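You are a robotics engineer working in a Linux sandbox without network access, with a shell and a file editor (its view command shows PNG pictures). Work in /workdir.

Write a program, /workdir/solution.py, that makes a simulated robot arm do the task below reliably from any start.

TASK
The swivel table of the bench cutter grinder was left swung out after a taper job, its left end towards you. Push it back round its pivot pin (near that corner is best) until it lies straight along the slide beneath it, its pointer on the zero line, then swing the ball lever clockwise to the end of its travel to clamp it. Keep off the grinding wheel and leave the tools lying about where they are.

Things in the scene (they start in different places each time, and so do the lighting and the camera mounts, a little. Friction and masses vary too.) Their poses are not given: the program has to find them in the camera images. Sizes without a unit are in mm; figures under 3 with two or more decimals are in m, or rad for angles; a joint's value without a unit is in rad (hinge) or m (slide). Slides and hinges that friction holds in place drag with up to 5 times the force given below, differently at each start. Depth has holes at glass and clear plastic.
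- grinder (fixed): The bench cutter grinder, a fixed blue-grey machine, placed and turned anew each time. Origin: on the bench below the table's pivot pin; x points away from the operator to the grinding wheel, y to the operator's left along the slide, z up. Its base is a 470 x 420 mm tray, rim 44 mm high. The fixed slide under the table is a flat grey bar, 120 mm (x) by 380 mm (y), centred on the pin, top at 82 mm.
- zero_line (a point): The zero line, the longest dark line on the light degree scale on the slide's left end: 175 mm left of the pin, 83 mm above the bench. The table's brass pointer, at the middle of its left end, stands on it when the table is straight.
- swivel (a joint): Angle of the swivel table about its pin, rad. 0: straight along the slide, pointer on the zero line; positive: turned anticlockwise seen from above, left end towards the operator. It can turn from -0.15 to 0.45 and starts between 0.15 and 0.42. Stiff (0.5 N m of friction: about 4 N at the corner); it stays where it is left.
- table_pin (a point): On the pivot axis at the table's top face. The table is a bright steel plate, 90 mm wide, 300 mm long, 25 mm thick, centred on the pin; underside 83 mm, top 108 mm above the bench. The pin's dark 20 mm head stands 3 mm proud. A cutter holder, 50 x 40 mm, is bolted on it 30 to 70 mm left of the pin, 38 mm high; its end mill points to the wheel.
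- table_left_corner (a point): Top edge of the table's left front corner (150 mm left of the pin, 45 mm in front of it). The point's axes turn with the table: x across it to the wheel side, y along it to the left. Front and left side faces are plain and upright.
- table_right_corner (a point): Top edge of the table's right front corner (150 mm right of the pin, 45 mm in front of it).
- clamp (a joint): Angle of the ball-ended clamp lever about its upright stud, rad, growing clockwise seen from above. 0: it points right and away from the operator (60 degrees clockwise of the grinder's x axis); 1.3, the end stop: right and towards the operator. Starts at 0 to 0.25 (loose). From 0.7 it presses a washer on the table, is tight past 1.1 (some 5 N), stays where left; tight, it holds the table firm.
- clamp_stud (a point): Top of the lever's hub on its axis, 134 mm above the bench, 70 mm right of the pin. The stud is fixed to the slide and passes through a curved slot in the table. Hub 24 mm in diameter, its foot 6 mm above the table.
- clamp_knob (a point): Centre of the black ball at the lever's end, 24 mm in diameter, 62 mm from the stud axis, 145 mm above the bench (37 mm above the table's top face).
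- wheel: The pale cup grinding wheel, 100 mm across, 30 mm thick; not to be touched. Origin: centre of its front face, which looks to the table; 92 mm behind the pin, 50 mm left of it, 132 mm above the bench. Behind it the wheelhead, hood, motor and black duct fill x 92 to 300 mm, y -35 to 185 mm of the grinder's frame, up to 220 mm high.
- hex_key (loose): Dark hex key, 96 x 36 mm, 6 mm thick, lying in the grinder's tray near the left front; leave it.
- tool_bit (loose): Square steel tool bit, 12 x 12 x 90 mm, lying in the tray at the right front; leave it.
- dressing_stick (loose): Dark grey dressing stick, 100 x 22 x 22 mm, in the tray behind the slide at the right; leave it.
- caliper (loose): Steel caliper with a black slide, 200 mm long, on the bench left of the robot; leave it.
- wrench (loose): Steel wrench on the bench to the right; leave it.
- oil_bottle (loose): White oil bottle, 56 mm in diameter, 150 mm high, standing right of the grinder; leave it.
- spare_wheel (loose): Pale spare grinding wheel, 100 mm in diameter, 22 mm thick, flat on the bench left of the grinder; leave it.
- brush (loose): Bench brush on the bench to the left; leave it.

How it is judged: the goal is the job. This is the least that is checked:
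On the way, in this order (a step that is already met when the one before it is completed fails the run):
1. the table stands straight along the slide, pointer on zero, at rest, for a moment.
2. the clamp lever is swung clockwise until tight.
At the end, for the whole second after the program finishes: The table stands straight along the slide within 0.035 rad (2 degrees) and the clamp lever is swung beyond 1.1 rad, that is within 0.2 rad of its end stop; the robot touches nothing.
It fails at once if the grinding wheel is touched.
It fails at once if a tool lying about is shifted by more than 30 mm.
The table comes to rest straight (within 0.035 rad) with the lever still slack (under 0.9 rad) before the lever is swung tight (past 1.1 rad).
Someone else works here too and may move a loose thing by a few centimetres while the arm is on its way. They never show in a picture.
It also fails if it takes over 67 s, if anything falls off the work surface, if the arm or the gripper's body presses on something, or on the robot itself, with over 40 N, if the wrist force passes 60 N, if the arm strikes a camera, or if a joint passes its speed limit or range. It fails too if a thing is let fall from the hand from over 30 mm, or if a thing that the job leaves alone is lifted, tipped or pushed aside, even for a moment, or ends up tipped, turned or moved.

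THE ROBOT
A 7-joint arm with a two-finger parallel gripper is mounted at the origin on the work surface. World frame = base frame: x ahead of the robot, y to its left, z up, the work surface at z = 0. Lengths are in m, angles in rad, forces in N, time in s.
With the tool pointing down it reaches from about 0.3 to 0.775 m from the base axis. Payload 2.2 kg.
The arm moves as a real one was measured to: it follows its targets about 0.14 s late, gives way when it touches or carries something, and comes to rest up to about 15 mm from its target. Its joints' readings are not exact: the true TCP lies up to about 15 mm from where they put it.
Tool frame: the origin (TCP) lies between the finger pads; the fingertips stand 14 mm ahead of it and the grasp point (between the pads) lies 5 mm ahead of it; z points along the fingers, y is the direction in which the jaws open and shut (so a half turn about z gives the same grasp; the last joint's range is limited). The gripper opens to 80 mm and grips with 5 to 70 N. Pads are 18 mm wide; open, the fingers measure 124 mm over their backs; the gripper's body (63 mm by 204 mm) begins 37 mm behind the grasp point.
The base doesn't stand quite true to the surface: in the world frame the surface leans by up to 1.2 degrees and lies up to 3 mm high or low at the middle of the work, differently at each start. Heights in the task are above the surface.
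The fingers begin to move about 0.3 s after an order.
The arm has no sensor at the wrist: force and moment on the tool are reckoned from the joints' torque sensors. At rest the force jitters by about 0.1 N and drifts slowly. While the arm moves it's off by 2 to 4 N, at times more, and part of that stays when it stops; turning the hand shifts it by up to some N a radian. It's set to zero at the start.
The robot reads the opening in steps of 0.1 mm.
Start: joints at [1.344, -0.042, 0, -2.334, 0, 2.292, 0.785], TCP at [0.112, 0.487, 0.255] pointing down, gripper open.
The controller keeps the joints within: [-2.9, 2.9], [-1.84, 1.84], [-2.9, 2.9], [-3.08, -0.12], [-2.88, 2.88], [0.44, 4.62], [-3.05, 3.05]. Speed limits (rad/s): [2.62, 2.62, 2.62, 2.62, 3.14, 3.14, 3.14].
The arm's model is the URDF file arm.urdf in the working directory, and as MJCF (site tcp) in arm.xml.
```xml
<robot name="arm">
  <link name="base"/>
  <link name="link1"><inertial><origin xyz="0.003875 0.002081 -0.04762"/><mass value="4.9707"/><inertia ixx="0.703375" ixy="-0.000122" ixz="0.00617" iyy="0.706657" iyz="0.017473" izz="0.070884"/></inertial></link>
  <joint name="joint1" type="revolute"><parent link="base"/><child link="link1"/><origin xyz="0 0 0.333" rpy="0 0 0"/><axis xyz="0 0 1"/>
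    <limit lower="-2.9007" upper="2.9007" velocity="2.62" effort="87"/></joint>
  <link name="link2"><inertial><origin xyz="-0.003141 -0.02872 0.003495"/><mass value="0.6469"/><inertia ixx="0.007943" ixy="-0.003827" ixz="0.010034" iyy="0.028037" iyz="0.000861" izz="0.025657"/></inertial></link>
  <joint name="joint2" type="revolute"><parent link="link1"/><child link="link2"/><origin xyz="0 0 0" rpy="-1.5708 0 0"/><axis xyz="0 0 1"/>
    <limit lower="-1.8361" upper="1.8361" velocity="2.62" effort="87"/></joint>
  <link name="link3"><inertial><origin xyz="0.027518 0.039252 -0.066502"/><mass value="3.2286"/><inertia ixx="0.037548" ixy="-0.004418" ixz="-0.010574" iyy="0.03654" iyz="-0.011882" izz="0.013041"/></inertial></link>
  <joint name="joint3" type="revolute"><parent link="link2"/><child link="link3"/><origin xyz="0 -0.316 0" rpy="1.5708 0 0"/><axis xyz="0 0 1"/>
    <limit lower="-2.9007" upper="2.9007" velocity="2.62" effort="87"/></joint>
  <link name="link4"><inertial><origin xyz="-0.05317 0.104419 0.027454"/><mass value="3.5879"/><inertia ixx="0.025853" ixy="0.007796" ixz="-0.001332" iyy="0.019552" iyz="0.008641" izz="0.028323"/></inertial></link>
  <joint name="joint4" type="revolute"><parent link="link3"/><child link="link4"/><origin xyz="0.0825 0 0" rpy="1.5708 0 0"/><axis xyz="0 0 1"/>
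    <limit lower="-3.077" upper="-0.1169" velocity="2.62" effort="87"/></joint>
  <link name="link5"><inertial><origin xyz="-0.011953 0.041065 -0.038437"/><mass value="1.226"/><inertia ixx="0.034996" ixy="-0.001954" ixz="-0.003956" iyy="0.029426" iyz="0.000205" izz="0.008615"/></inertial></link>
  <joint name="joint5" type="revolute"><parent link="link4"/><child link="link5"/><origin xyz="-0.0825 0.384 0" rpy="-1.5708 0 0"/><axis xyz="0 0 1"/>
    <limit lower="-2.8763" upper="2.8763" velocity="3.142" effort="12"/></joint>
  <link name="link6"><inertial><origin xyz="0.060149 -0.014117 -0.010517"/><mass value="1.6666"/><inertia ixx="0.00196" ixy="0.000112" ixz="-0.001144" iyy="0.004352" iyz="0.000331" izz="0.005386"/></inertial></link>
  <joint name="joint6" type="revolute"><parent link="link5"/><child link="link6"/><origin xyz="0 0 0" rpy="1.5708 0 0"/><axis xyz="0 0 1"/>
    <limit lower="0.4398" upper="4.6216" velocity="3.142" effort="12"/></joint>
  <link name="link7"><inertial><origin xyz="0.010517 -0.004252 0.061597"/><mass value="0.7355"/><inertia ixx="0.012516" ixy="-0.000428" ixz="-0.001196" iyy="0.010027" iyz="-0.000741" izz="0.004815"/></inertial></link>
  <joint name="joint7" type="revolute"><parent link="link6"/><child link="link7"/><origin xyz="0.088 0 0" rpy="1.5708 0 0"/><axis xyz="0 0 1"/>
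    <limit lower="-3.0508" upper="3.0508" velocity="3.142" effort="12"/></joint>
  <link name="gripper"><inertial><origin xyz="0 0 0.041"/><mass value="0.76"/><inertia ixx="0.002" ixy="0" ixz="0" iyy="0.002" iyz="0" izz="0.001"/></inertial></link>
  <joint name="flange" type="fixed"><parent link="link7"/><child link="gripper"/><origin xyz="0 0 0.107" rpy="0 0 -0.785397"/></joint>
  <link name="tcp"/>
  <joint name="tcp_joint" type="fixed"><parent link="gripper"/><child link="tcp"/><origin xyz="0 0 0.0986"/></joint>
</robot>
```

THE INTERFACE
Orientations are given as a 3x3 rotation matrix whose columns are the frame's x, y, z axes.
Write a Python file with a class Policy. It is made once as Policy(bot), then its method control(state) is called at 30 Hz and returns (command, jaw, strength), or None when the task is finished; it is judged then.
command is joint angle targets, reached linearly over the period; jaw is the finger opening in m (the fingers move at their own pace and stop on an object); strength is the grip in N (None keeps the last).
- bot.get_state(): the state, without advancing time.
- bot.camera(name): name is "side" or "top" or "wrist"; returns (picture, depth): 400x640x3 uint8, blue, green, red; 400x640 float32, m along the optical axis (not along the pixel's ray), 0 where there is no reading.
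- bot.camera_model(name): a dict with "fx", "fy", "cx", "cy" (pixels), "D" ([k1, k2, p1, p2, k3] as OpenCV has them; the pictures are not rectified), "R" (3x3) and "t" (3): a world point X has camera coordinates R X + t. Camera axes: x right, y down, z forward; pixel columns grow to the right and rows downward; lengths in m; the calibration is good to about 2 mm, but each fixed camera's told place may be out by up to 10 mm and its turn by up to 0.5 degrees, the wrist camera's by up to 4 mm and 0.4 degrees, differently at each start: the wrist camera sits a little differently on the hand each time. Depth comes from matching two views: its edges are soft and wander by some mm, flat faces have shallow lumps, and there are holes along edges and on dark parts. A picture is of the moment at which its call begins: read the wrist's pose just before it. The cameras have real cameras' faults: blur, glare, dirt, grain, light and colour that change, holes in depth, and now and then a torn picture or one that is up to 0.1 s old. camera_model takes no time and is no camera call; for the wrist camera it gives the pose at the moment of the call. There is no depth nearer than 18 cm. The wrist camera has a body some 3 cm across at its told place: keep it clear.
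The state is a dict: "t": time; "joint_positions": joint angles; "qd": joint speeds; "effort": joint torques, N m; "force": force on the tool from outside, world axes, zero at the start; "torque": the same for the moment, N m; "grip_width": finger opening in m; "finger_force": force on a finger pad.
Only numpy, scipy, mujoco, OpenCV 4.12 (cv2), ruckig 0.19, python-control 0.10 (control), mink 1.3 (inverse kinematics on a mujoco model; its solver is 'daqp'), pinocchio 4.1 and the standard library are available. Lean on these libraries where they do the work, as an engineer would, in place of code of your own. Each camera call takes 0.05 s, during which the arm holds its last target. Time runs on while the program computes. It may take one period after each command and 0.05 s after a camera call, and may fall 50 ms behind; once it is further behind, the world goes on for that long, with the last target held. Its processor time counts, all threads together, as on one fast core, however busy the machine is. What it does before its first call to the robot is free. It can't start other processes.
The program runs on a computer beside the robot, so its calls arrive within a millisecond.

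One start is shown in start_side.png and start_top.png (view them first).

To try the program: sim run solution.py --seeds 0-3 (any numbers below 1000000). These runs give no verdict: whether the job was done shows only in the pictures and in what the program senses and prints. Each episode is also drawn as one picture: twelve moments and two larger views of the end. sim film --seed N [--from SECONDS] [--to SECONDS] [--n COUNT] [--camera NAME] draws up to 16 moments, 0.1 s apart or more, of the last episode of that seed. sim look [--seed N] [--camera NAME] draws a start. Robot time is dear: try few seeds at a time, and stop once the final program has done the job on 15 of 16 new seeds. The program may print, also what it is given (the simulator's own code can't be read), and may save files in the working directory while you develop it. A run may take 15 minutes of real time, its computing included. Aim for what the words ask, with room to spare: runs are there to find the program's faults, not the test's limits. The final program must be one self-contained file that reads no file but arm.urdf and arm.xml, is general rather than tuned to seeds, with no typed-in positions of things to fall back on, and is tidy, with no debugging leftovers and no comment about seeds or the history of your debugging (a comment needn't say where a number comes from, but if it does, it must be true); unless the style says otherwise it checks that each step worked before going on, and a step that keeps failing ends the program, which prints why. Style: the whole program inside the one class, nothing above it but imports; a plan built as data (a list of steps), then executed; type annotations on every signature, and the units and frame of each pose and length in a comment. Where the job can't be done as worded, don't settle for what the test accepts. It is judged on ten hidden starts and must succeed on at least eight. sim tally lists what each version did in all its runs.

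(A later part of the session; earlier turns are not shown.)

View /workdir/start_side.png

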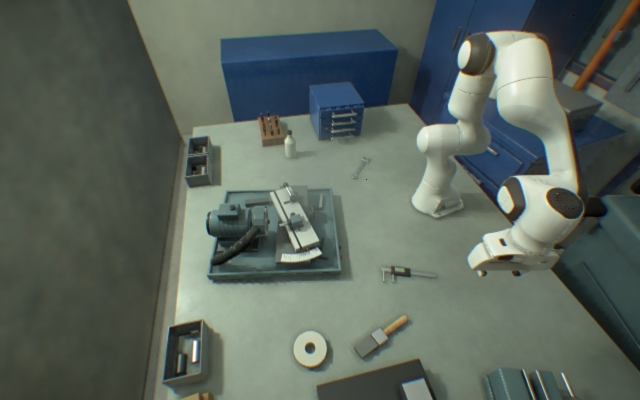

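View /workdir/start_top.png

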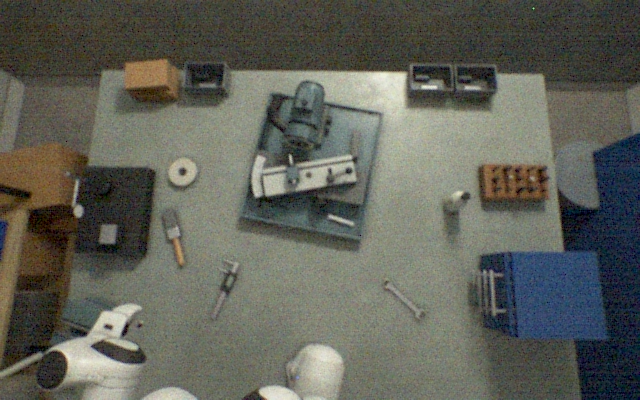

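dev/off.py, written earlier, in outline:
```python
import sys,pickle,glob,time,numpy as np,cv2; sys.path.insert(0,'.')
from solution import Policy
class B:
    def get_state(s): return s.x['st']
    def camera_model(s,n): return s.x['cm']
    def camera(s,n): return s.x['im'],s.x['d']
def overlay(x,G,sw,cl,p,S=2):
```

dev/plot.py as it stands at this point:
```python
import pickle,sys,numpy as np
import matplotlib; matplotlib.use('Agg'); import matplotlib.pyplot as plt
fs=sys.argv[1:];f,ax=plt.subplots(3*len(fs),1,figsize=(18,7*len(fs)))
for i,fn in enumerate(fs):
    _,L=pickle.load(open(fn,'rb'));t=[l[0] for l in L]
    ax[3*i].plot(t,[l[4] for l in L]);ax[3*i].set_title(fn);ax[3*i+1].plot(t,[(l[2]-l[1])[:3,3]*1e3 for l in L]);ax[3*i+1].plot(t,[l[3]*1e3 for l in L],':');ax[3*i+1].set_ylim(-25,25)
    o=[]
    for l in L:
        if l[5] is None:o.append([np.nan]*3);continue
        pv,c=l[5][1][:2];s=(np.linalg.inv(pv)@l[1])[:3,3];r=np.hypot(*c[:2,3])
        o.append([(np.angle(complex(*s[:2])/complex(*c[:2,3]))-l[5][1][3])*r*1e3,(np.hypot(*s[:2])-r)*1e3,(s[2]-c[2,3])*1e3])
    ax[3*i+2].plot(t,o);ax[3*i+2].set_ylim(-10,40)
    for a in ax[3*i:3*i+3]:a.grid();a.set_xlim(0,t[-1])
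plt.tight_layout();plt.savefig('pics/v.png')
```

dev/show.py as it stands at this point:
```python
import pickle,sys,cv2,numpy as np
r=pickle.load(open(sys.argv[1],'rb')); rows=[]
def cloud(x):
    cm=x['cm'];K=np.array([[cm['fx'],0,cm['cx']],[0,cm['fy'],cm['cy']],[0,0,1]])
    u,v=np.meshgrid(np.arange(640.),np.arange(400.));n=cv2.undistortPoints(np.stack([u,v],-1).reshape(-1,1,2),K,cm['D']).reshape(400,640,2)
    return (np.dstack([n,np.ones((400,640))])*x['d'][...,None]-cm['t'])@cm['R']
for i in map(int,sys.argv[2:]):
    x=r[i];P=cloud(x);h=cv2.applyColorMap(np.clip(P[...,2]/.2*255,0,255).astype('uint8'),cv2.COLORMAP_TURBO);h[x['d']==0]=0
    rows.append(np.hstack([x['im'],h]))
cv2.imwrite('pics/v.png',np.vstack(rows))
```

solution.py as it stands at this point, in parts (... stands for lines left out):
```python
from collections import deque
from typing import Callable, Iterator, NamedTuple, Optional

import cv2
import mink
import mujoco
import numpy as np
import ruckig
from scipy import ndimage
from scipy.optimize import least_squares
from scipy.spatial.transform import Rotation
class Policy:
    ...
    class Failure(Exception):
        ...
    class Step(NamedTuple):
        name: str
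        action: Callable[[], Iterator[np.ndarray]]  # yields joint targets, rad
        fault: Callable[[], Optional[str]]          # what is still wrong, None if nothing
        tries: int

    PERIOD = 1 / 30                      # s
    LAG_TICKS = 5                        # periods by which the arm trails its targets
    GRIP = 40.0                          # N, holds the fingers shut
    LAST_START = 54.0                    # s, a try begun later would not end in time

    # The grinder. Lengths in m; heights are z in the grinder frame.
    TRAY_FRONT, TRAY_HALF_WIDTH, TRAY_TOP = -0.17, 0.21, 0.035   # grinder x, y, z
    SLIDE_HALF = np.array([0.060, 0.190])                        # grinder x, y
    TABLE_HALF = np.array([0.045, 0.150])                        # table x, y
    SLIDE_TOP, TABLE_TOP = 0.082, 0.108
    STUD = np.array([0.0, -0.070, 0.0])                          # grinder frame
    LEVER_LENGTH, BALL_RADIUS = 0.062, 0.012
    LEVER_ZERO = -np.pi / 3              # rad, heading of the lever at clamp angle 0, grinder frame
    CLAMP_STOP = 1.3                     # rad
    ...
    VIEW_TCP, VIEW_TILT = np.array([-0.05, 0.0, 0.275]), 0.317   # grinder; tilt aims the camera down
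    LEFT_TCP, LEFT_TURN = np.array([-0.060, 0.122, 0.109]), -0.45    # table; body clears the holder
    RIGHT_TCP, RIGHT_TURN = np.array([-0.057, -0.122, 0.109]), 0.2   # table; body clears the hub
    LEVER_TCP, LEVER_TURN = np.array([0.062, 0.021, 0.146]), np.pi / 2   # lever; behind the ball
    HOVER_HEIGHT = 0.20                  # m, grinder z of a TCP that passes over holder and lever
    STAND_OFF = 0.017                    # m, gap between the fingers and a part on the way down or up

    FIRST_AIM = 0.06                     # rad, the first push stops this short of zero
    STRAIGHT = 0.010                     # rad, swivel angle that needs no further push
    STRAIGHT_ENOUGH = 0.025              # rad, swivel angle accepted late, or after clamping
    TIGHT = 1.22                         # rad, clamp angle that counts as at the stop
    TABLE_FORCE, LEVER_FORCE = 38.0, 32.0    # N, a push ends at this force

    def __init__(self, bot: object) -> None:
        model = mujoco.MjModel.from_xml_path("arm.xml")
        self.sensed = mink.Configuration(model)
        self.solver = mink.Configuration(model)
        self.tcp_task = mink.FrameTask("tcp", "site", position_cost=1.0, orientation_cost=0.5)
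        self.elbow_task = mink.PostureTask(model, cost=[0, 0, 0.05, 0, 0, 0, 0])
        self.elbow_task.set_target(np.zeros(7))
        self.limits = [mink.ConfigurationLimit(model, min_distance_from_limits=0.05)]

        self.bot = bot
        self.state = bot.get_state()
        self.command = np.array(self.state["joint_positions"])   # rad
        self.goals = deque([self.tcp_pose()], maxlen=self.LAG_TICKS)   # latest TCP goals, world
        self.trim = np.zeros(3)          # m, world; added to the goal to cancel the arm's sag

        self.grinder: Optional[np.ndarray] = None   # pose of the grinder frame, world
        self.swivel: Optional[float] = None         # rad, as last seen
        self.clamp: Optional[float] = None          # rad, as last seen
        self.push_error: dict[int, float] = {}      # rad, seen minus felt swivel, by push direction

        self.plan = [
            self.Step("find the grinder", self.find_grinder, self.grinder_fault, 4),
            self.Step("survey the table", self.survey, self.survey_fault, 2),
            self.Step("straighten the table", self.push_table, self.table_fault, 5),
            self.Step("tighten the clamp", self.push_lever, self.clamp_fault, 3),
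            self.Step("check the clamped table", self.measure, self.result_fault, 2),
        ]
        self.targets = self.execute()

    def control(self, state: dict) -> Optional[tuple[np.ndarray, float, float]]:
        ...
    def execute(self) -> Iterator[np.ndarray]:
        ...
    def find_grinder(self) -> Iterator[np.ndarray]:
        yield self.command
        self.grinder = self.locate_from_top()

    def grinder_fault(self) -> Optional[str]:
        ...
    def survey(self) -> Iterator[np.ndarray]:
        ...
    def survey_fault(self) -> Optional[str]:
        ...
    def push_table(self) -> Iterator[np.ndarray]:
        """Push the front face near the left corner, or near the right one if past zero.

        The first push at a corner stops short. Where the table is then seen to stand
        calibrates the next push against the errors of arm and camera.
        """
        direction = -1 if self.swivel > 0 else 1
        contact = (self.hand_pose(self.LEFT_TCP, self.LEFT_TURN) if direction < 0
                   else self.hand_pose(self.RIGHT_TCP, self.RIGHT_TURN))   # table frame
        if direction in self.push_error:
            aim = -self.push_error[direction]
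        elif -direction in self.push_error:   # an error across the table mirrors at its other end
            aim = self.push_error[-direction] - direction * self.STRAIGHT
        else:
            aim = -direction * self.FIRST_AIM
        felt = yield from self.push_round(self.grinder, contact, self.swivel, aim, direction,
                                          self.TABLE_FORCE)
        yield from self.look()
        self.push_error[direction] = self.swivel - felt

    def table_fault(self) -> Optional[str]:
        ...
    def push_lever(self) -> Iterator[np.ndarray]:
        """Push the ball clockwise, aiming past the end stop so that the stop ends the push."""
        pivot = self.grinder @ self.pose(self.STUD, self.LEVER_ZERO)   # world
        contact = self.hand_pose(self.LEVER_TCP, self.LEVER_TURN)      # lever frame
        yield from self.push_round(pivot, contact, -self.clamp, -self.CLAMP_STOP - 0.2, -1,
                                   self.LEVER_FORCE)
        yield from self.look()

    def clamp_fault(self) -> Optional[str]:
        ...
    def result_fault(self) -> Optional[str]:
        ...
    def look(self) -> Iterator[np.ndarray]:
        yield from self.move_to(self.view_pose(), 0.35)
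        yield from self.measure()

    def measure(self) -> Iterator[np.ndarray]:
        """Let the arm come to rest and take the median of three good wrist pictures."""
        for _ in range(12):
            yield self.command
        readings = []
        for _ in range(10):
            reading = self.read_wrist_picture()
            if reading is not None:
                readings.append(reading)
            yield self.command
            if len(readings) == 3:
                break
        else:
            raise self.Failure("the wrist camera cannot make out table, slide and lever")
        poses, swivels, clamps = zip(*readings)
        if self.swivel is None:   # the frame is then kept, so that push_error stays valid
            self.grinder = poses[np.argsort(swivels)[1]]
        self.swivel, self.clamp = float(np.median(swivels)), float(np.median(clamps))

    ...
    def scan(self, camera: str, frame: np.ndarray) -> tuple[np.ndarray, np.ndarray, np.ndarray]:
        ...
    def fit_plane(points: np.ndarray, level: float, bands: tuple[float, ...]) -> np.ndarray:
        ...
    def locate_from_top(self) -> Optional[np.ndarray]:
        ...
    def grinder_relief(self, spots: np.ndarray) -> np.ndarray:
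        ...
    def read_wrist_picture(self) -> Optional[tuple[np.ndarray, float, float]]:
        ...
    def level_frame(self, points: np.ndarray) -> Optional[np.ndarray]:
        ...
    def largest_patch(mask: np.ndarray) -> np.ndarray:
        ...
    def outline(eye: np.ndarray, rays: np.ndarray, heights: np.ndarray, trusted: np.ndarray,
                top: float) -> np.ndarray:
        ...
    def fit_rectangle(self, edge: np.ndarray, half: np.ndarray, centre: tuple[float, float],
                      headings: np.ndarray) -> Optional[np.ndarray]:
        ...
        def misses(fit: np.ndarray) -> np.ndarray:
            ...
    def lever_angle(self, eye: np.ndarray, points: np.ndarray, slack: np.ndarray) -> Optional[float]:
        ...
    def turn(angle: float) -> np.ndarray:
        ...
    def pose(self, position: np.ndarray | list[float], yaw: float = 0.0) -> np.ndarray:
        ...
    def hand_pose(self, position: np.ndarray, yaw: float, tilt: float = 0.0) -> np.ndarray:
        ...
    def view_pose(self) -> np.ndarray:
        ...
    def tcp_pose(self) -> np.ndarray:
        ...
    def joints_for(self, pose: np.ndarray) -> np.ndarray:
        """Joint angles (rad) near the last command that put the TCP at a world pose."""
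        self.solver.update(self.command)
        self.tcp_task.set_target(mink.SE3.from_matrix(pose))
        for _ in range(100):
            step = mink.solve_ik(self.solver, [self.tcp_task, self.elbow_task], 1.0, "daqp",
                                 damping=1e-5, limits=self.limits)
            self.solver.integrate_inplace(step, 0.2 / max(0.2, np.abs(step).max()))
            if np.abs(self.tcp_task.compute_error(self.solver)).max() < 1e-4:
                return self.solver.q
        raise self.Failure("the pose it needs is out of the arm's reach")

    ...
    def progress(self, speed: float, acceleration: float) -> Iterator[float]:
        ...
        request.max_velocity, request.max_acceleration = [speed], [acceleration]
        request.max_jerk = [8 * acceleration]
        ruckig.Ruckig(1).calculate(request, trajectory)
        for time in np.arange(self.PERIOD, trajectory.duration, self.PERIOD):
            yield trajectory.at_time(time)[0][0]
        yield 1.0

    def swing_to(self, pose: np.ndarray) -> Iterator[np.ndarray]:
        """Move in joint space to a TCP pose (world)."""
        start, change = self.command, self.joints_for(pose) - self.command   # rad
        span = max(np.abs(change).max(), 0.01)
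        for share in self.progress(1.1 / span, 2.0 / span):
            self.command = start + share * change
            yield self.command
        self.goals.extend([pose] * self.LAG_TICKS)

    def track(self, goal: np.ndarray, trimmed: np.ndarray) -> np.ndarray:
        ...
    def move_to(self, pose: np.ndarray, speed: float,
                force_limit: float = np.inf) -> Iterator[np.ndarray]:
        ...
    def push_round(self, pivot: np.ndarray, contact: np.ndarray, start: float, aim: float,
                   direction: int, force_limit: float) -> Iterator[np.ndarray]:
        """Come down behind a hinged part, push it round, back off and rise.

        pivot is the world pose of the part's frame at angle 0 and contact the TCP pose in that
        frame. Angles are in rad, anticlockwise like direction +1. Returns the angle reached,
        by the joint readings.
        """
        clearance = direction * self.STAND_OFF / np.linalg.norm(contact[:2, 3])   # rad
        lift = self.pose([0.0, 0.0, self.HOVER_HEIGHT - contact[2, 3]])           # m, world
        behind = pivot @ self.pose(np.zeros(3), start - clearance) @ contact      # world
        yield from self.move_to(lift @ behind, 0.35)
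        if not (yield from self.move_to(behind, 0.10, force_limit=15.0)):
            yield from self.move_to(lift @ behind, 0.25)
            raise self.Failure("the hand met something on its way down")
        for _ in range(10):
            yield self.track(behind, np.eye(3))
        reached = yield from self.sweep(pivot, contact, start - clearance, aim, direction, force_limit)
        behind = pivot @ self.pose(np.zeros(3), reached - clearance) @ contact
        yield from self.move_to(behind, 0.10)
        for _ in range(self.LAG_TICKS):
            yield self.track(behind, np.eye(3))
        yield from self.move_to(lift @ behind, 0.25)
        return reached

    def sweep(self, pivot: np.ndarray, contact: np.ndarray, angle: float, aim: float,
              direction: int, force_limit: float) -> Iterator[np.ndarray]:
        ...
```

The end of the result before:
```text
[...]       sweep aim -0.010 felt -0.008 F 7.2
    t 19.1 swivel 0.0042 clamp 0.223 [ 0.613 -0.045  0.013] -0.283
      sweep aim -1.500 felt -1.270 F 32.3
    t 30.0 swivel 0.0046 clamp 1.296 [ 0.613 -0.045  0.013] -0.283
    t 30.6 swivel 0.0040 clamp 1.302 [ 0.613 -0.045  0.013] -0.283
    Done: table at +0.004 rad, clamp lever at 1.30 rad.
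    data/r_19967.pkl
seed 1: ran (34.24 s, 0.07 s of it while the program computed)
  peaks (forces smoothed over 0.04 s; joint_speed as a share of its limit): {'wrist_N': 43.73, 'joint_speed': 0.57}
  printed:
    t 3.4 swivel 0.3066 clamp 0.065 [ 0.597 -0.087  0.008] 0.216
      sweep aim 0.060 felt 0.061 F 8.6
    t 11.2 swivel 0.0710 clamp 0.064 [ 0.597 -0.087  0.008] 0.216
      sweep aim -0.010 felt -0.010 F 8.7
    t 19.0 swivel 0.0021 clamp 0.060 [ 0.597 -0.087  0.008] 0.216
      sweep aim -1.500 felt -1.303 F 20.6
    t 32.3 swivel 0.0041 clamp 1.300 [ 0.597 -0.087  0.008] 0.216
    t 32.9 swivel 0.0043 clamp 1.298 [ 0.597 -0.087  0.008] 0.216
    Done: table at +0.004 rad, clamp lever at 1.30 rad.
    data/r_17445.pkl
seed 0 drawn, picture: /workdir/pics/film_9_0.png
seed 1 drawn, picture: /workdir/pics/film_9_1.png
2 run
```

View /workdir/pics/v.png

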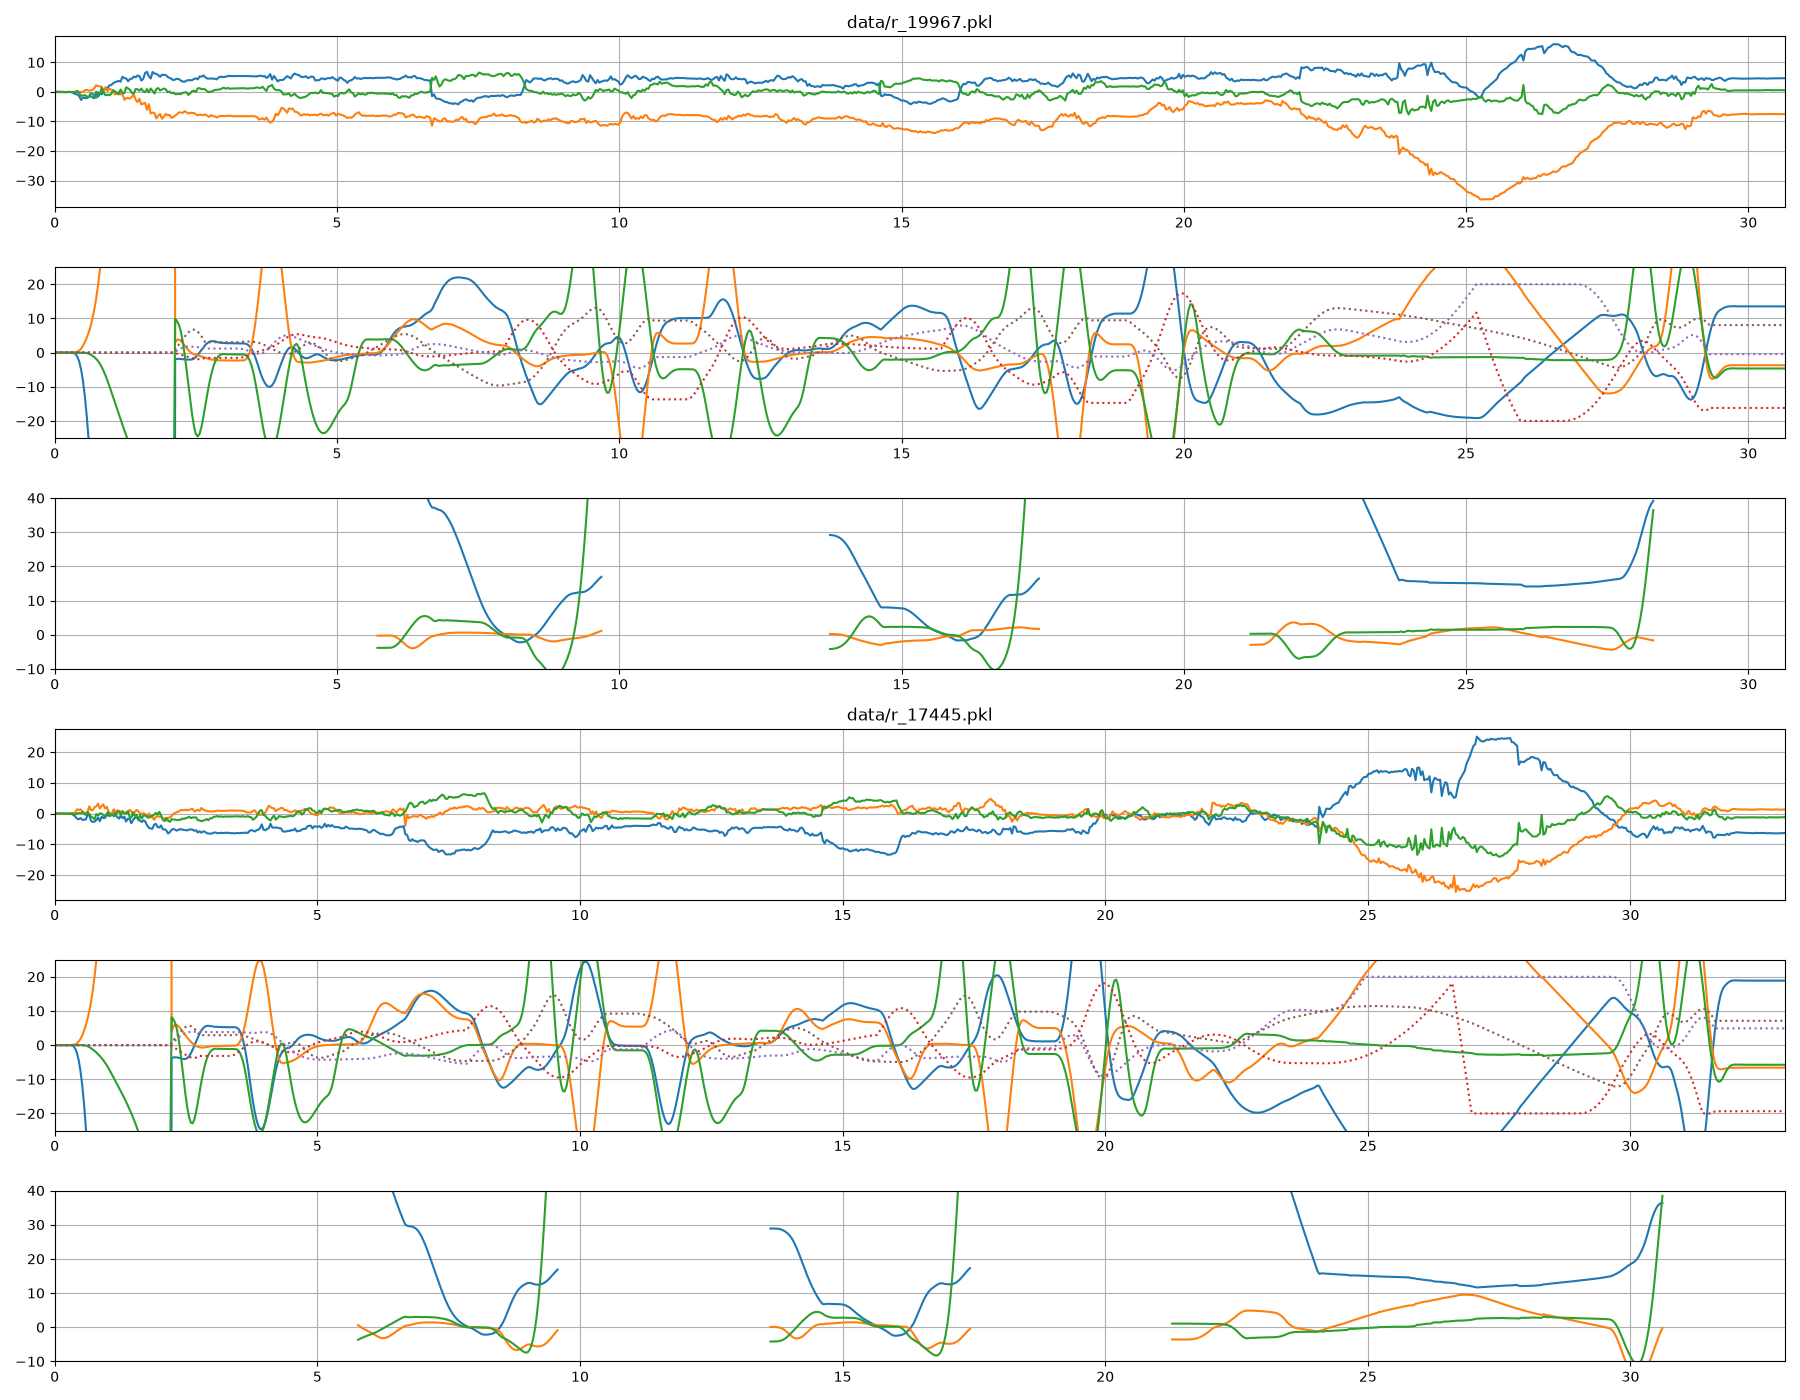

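```bash
cd /workdir; cat > dev/ident.py <<'E'
import pickle,sys,numpy as np; sys.path.insert(0,'.'); sys.path.insert(0,'dev')
from off import *
import matplotlib; matplotlib.use('Agg'); import matplotlib.pyplot as plt
rec,L=pickle.load(open('data/r_19967.pkl','rb'));b=B();b.x=rec[1];p=Policy(b)
L=[l for l in L if 2.3<l[0]<23];t=np.array([l[0] for l in L]);Q=[];C=[]
for l in L:
    p.command=p.joints_for(l[1]);Q.append(p.command);C.append(p.joints_for(p.pose(l[3])@l[2]))
Q=np.array(Q);C=np.array(C);V=np.gradient(Q,t,axis=0);A=np.gradient(V,t,axis=0);E=np.roll(C,1,0)-Q
free=~(((t>6.6)&(t<8.5))|((t>14.5)&(t<16.3))|(t>22)|(t<2.5))
f,ax=plt.subplots(6,2,figsize=(18,14),width_ratios=[3,1])
for a,j in zip(ax,[0,1,3,4,5,6]):
    k=free&(abs(V[:,j])>.01);X=np.c_[V[:,j],np.sign(V[:,j]),A[:,j],np.ones(len(t))];c=np.linalg.lstsq(X[k],E[k,j])[0];print(j,c.round(4),(X[k]@c-E[k,j]).std())
    a[0].plot(t[1:],(E[:,j]-c[0]*V[:,j])[1:],t,V[:,j]*.05);a[0].grid();a[1].plot(V[free,j],(E[:,j]-c[0]*V[:,j])[free],'.');a[1].grid()
plt.tight_layout();plt.savefig('pics/v.png')
E
python dev/ident.py; sim film --seed 1 --from 5 --to 28 --n 16 --camera wrist
```

View /workdir/pics/v.png

```text
0 [0.1203 0.0054 0.0125 0.0012] 0.002373276721093731
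1 [ 0.1762  0.0169  0.0214 -0.0136] 0.008731195470006664
3 [ 0.1946  0.0191  0.0171 -0.0013] 0.01249668019350091
4 [ 0.1164  0.0222  0.0038 -0.0011] 0.003540810773584739
5 [ 0.1343  0.0174  0.0051 -0.0017] 0.007259827099912995
6 [0.1321 0.0162 0.0073 0.0005] 0.009460184750801626
picture: /workdir/pics/part_0_1.png
```

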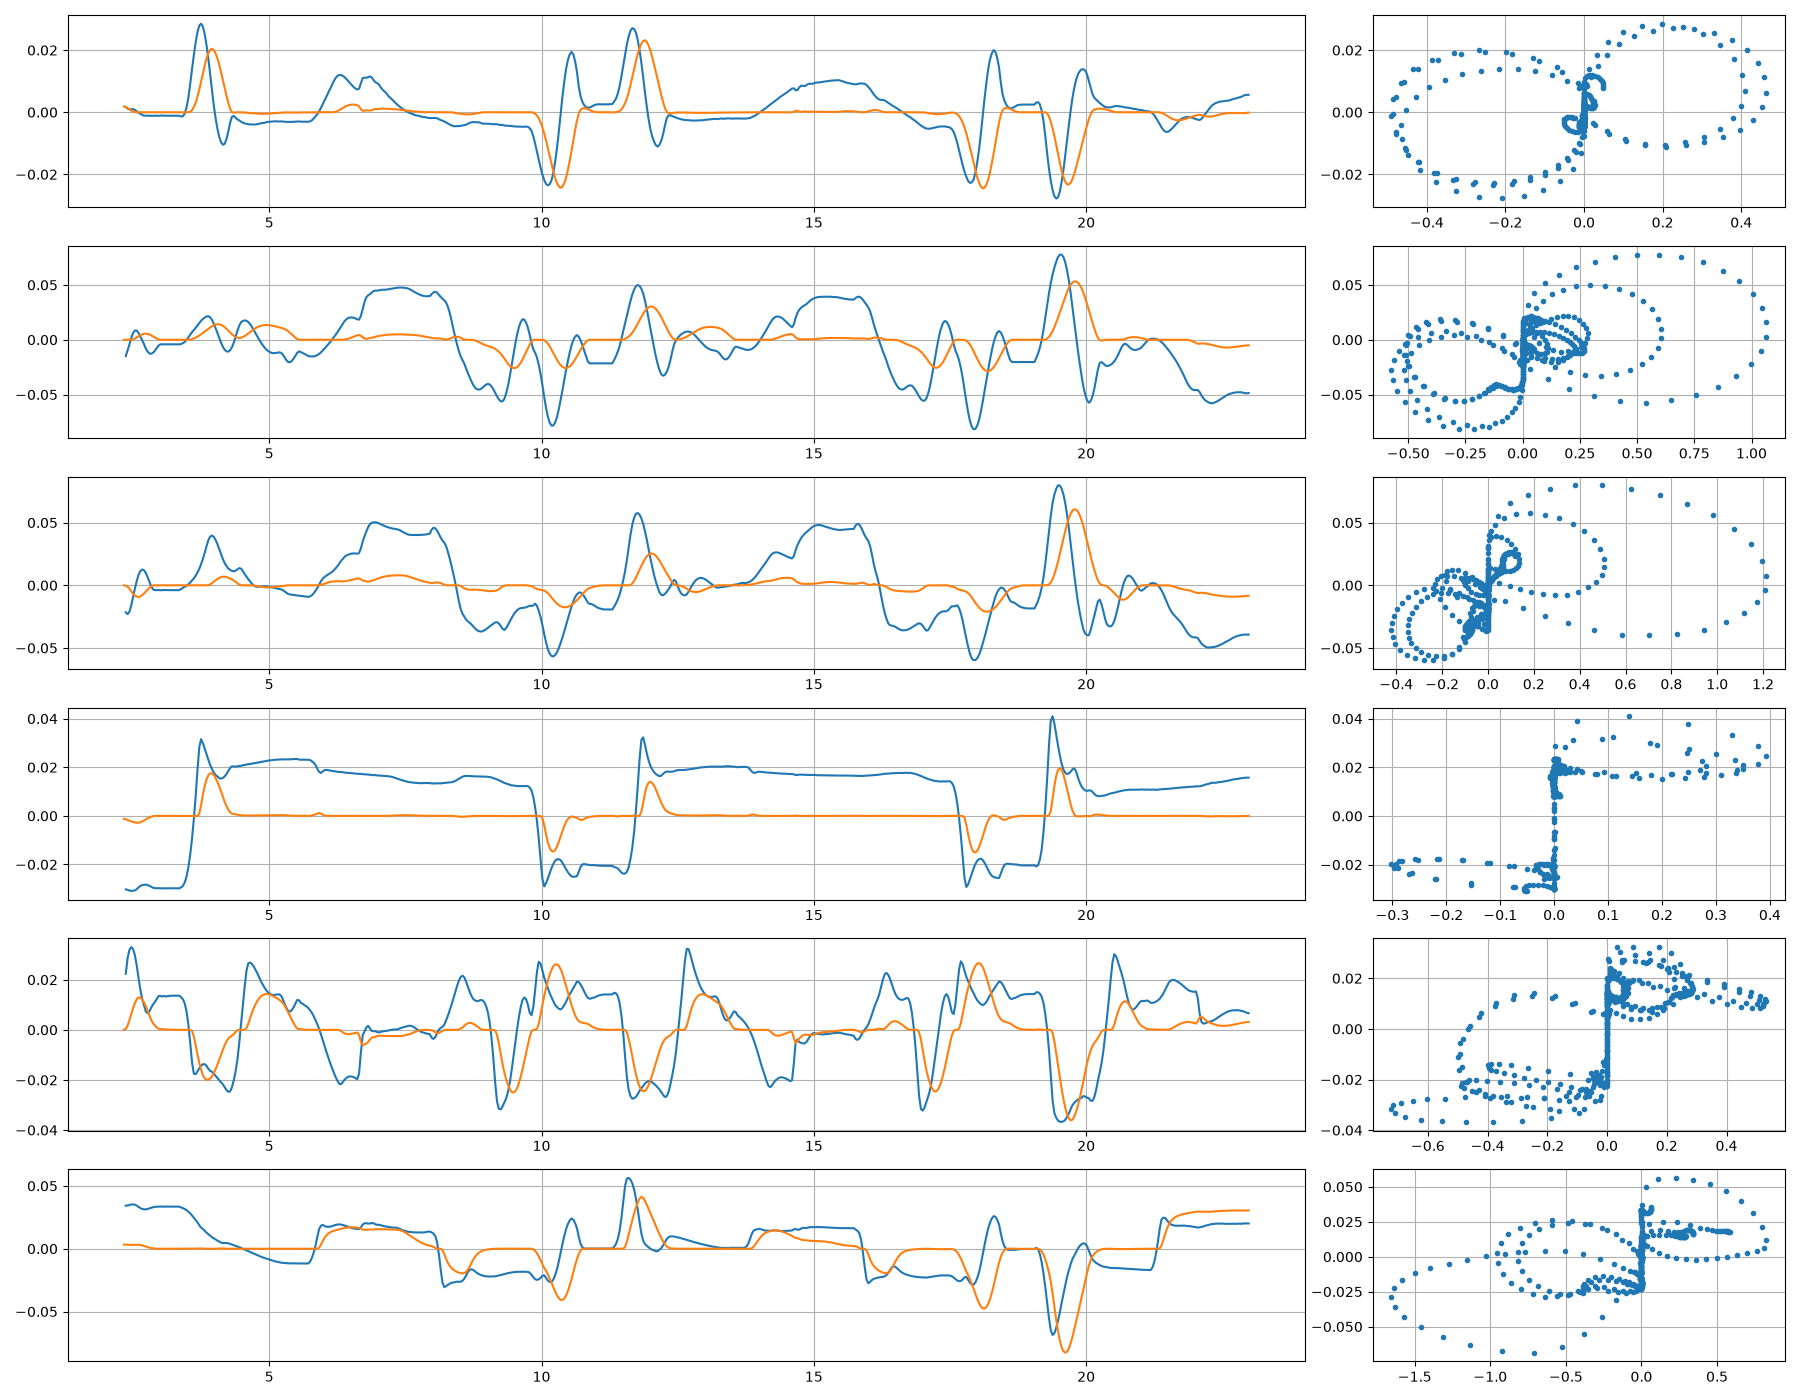

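```bash
cd /workdir; python - <<'E'
s=open('solution.py').read()
a=s.index("    def swing_to")
s=s[:a]+'''    def command_for(self, joints: np.ndarray) -> np.ndarray:
        """Joint targets (rad) that lead the wanted angles by the joints' friction dead band."""
        self.play = np.clip(self.play + 3.0 * (joints - self.joints), -self.DEAD_BAND, self.DEAD_BAND)
        self.joints = joints
        return joints + self.play

    def hold(self, ticks: int) -> Iterator[np.ndarray]:
        for _ in range(ticks):
            yield self.command_for(self.joints)

    def swing_to(self, pose: np.ndarray) -> Iterator[np.ndarray]:
        """Move in joint space to a TCP pose (world)."""
        start, change = self.joints, self.joints_for(pose) - self.joints   # rad
        span = max(np.abs(change).max(), 0.01)
        for share in self.progress(1.1 / span, 2.0 / span):
            yield self.command_for(start + share * change)
        self.goals.extend([pose] * self.LAG_TICKS)

    def track(self, goal: np.ndarray, trimmed: Optional[np.ndarray] = None) -> np.ndarray:
        """Joint targets (rad) for a TCP goal (world).

        The position error is integrated away in the world directions that the 3x3 projection
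        `trimmed` lets through.
        """
        if trimmed is not None:
            error = (self.goals[0] - self.tcp_pose())[:3, 3]   # m, world
            self.trim = np.clip(self.trim + 2.0 * self.PERIOD * trimmed @ error, -0.03, 0.03)
        self.goals.append(goal)
        return self.command_for(self.joints_for(self.pose(self.trim) @ goal))

    def line_to(self, pose: np.ndarray, speed: float) -> Iterator[np.ndarray]:
        """TCP goals (world), one a period, straight to a pose (world) at up to speed (m/s)."""
        start = self.goals[-1]
        shift = (pose - start)[:3, 3]                                              # m, world
        twist = Rotation.from_matrix(pose[:3, :3] @ start[:3, :3].T).as_rotvec()   # rad, world
        span = max(np.linalg.norm(shift), 0.25 * np.linalg.norm(twist), 0.001)     # m
        for share in self.progress(speed / span, 0.7 / span):
            goal = self.pose(start[:3, 3] + share * shift)
            goal[:3, :3] = Rotation.from_rotvec(share * twist).as_matrix() @ start[:3, :3]
            yield goal

    def move_to(self, pose: np.ndarray, speed: float = 0.3) -> Iterator[np.ndarray]:
        """Move straight to a TCP pose (world) at up to speed (m/s)."""
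        for goal in self.line_to(pose, speed):
            yield self.track(goal)

    def descend_to(self, pose: np.ndarray) -> Iterator[np.ndarray]:
        """Settle, then go down exactly to a TCP pose (world); go back up if something is met."""
        above = self.goals[-1]   # world
        yield from self.hold(self.LAG_TICKS)
        self.goals.extend([above] * self.LAG_TICKS)
        unloaded = self.state["force"][2]   # N, world
        for goal in [*[above] * 6, *self.line_to(pose, 0.09), *[pose] * 9]:
            yield self.track(goal, np.eye(3))
            if self.state["force"][2] - unloaded > self.LANDING_FORCE:
                yield from self.move_to(above)
                raise self.Failure("the hand met something on its way down")

    def push_round(self, pivot: np.ndarray, contact: np.ndarray, start: float, aim: float,
                   direction: int, stop_zone: float = 0.0) -> Generator[np.ndarray, None, float]:
        """Come down behind a hinged part, push it round, back off and rise.

        pivot is the world pose of the part's frame at angle 0 and contact the TCP pose in that
        frame. Angles are in rad, anticlockwise like direction +1. A part that stalls within
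        stop_zone of the aim is at its end stop. Returns the angle reached, by the joint readings.
        """
        clearance = direction * self.STAND_OFF / np.linalg.norm(contact[:2, 3])   # rad
        lift = self.pose([0.0, 0.0, self.HOVER_HEIGHT - contact[2, 3]])           # m, world
        behind = pivot @ self.pose(np.zeros(3), start - clearance) @ contact      # world
        yield from self.move_to(lift @ behind)
        yield from self.descend_to(behind)
        unloaded_trim = self.trim
        reached = yield from self.sweep(pivot, contact, start - clearance, aim, direction, stop_zone)
        # The trim that the load called for is let out with the load, on the way back.
        self.goals.append(self.pose(self.trim - unloaded_trim) @ self.goals[-1])
        self.trim = unloaded_trim
        behind = pivot @ self.pose(np.zeros(3), reached - clearance) @ contact
        yield from self.move_to(self.pose([0.0, 0.0, 0.008]) @ behind, 0.08)
        yield from self.hold(3)
        yield from self.move_to(lift @ behind)
        return reached

    def sweep(self, pivot: np.ndarray, contact: np.ndarray, angle: float, aim: float,
              direction: int, stop_zone: float) -> Generator[np.ndarray, None, float]:
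        """Lead the hand round the pivot, ever slower, up to the aim, a stop or the force limit.

        The arm gives way under load, so the goal runs ahead of the hand as far as it must,
        along the tangent. Arguments and result are as in push_round.
        """
        radius = np.linalg.norm(contact[:2, 3])    # m
        unloaded = np.array(self.state["force"])   # N, world
        speed = 0.0                                # m/s along the arc
        goal_path, hand_path = [], []              # m along the arc
        while True:
            spoke = (np.linalg.inv(pivot) @ self.tcp_pose())[:2, 3]   # m, pivot frame
            reached = float(np.angle(complex(*spoke) / complex(*contact[:2, 3])))
            goal_path.append(direction * angle * radius)
            hand_path.append(direction * reached * radius)
            remaining = direction * aim * radius - hand_path[-1]      # m
            lead = goal_path[-1] - hand_path[-1]                      # m
            gained = hand_path[-1] - np.interp(goal_path[-1] - 0.010, goal_path, hand_path, -np.inf)
            stalled = gained < 0.0015 and remaining < stop_zone * radius
            load = np.linalg.norm(self.state["force"] - unloaded)     # N
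            if remaining < 0.0003 or stalled or load > self.PUSH_FORCE or lead > 0.08:
                return reached
            speed = min(np.clip(1.2 * remaining, 0.004, 0.035) + (0.008 if gained < 0.0015 else 0.0),
                        speed + 0.15 * self.PERIOD)
            angle += direction * speed * self.PERIOD / radius
            along = pivot[:3, :2] @ self.turn(np.pi / 2) @ spoke / np.linalg.norm(spoke)   # world
            give = direction * max(lead - 0.008, 0.0)   # m, the part of the lead that is not lag
            on_arc = pivot @ self.pose(np.zeros(3), angle - give / radius) @ contact   # world
            yield self.track(self.pose(give * along) @ on_arc, np.eye(3) - np.outer(along, along))
'''
def rep(a,b):
    global s
    assert a in s,a
    s=s.replace(a,b)
rep("Callable, Iterator","Callable, Generator, Iterator")
rep("LAG_TICKS = 5 ","LAG_TICKS = 6 ")
rep("    GRIP =","    DEAD_BAND = np.array([0.004, 0.016, 0.0, 0.016, 0.016, 0.013, 0.013])   # rad, lost to friction\n    GRIP =")
rep("    TABLE_FORCE, LEVER_FORCE = 38.0, 32.0    # N, a push ends at this force\n","    PUSH_FORCE = 38.0                    # N, a push ends at this force\n    LANDING_FORCE = 12.0                 # N, a descent ends at this force\n")
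rep('''        self.command = np.array(self.state["joint_positions"])   # rad
''','''        self.joints = np.array(self.state["joint_positions"])   # rad, as last wanted
        self.play = np.zeros(7)          # rad, the part of the dead band now taken up
''')
rep('''        for _ in range(12):
            yield self.command
''','''        yield from self.hold(14)
''')
rep("yield self.command\n","yield from self.hold(1)\n")
rep("self.solver.update(self.command)","self.solver.update(self.joints)")
rep("near the last command","near the present ones")
rep('''aim, direction,
                                          self.TABLE_FORCE)''',"aim, direction)")
rep("self.LEVER_FORCE)","stop_zone=0.36)")
rep("self.view_pose(), 0.35)","self.view_pose())")
open('solution.py','w').write(s)
E
cat solution.py dev/wrap.txt > dev/logged.py; sim run dev/logged.py --seeds 1-2; python dev/plot.py $(ls -tr data/r_* | tail -2)
```

View /workdir/pics/v.png

View /workdir/pics/part_0_1.png

```text
seed 1: stopped at 23.32 s: the program stopped with an error, or used up its computing time (23.32 s, 0.08 s of it while the program computed)
  peaks (forces smoothed over 0.04 s; joint_speed as a share of its limit): {'wrist_N': 6.43, 'joint_speed': 0.45}
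  printed:
    Traceback (most recent call last):
      File "/workdir/dev/logged.py", line 542, in control
        r=super().control(st); s.log.append((st['t'],s.tcp_pose(),s.goals[-1],s.trim.copy(),st['force'].copy(),s.ctx))
      File "/workdir/dev/logged.py", line 99, in control
        target = next(self.targets, None)
      File "/workdir/dev/logged.py", line 107, in execute
        yield from step.action()
      File "/workdir/dev/logged.py", line 165, in push_lever
        yield from self.push_round(pivot, contact, -self.clamp, -self.CLAMP_STOP - 0.2, -1,
                   ~~~~~~~~~~~~~~~^^^^^^^^^^^^^^^^^^^^^^^^^^^^^^^^^^^^^^^^^^^^^^^^^^^^^^^^^
    TypeError: Policy.push_round() got an unexpected keyword argument 'stop_zone'
    t 3.6 swivel 0.3046 clamp 0.077 [ 0.597 -0.087  0.008] 0.219
      sweep aim 0.060 felt 0.062 F 6.3
    t 13.5 swivel 0.0962 clamp 0.056 [ 0.597 -0.087  0.008] 0.219
      sweep aim -0.034 felt -0.032 F 6.5
    t 23.3 swivel 0.0015 clamp 0.065 [ 0.597 -0.087  0.008] 0.219
seed 2: stopped at 22.43 s: the program stopped with an error, or used up its computing time (22.43 s, 0.07 s of it while the program computed)
  peaks (forces smoothed over 0.04 s; joint_speed as a share of its limit): {'wrist_N': 10.07, 'joint_speed': 0.44}
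  printed:
    Traceback (most recent call last):
      File "/workdir/dev/logged.py", line 542, in control
        r=super().control(st); s.log.append((st['t'],s.tcp_pose(),s.goals[-1],s.trim.copy(),st['force'].copy(),s.ctx))
      File "/workdir/dev/logged.py", line 99, in control
        target = next(self.targets, None)
      File "/workdir/dev/logged.py", line 107, in execute
        yield from step.action()
      File "/workdir/dev/logged.py", line 165, in push_lever
        yield from self.push_round(pivot, contact, -self.clamp, -self.CLAMP_STOP - 0.2, -1,
                   ~~~~~~~~~~~~~~~^^^^^^^^^^^^^^^^^^^^^^^^^^^^^^^^^^^^^^^^^^^^^^^^^^^^^^^^^
    TypeError: Policy.push_round() got an unexpected keyword argument 'stop_zone'
    t 3.5 swivel 0.3101 clamp 0.166 [ 0.579 -0.041  0.008] -0.247
      sweep aim 0.060 felt 0.062 F 10.6
    t 12.8 swivel 0.0869 clamp 0.176 [ 0.579 -0.041  0.008] -0.247
      sweep aim -0.025 felt -0.024 F 7.4
    t 22.4 swivel -0.0042 clamp 0.169 [ 0.579 -0.041  0.008] -0.247
seed 1 drawn, picture: /workdir/pics/film_11_1.png
seed 2 drawn, picture: /workdir/pics/film_11_2.png
2 run
```

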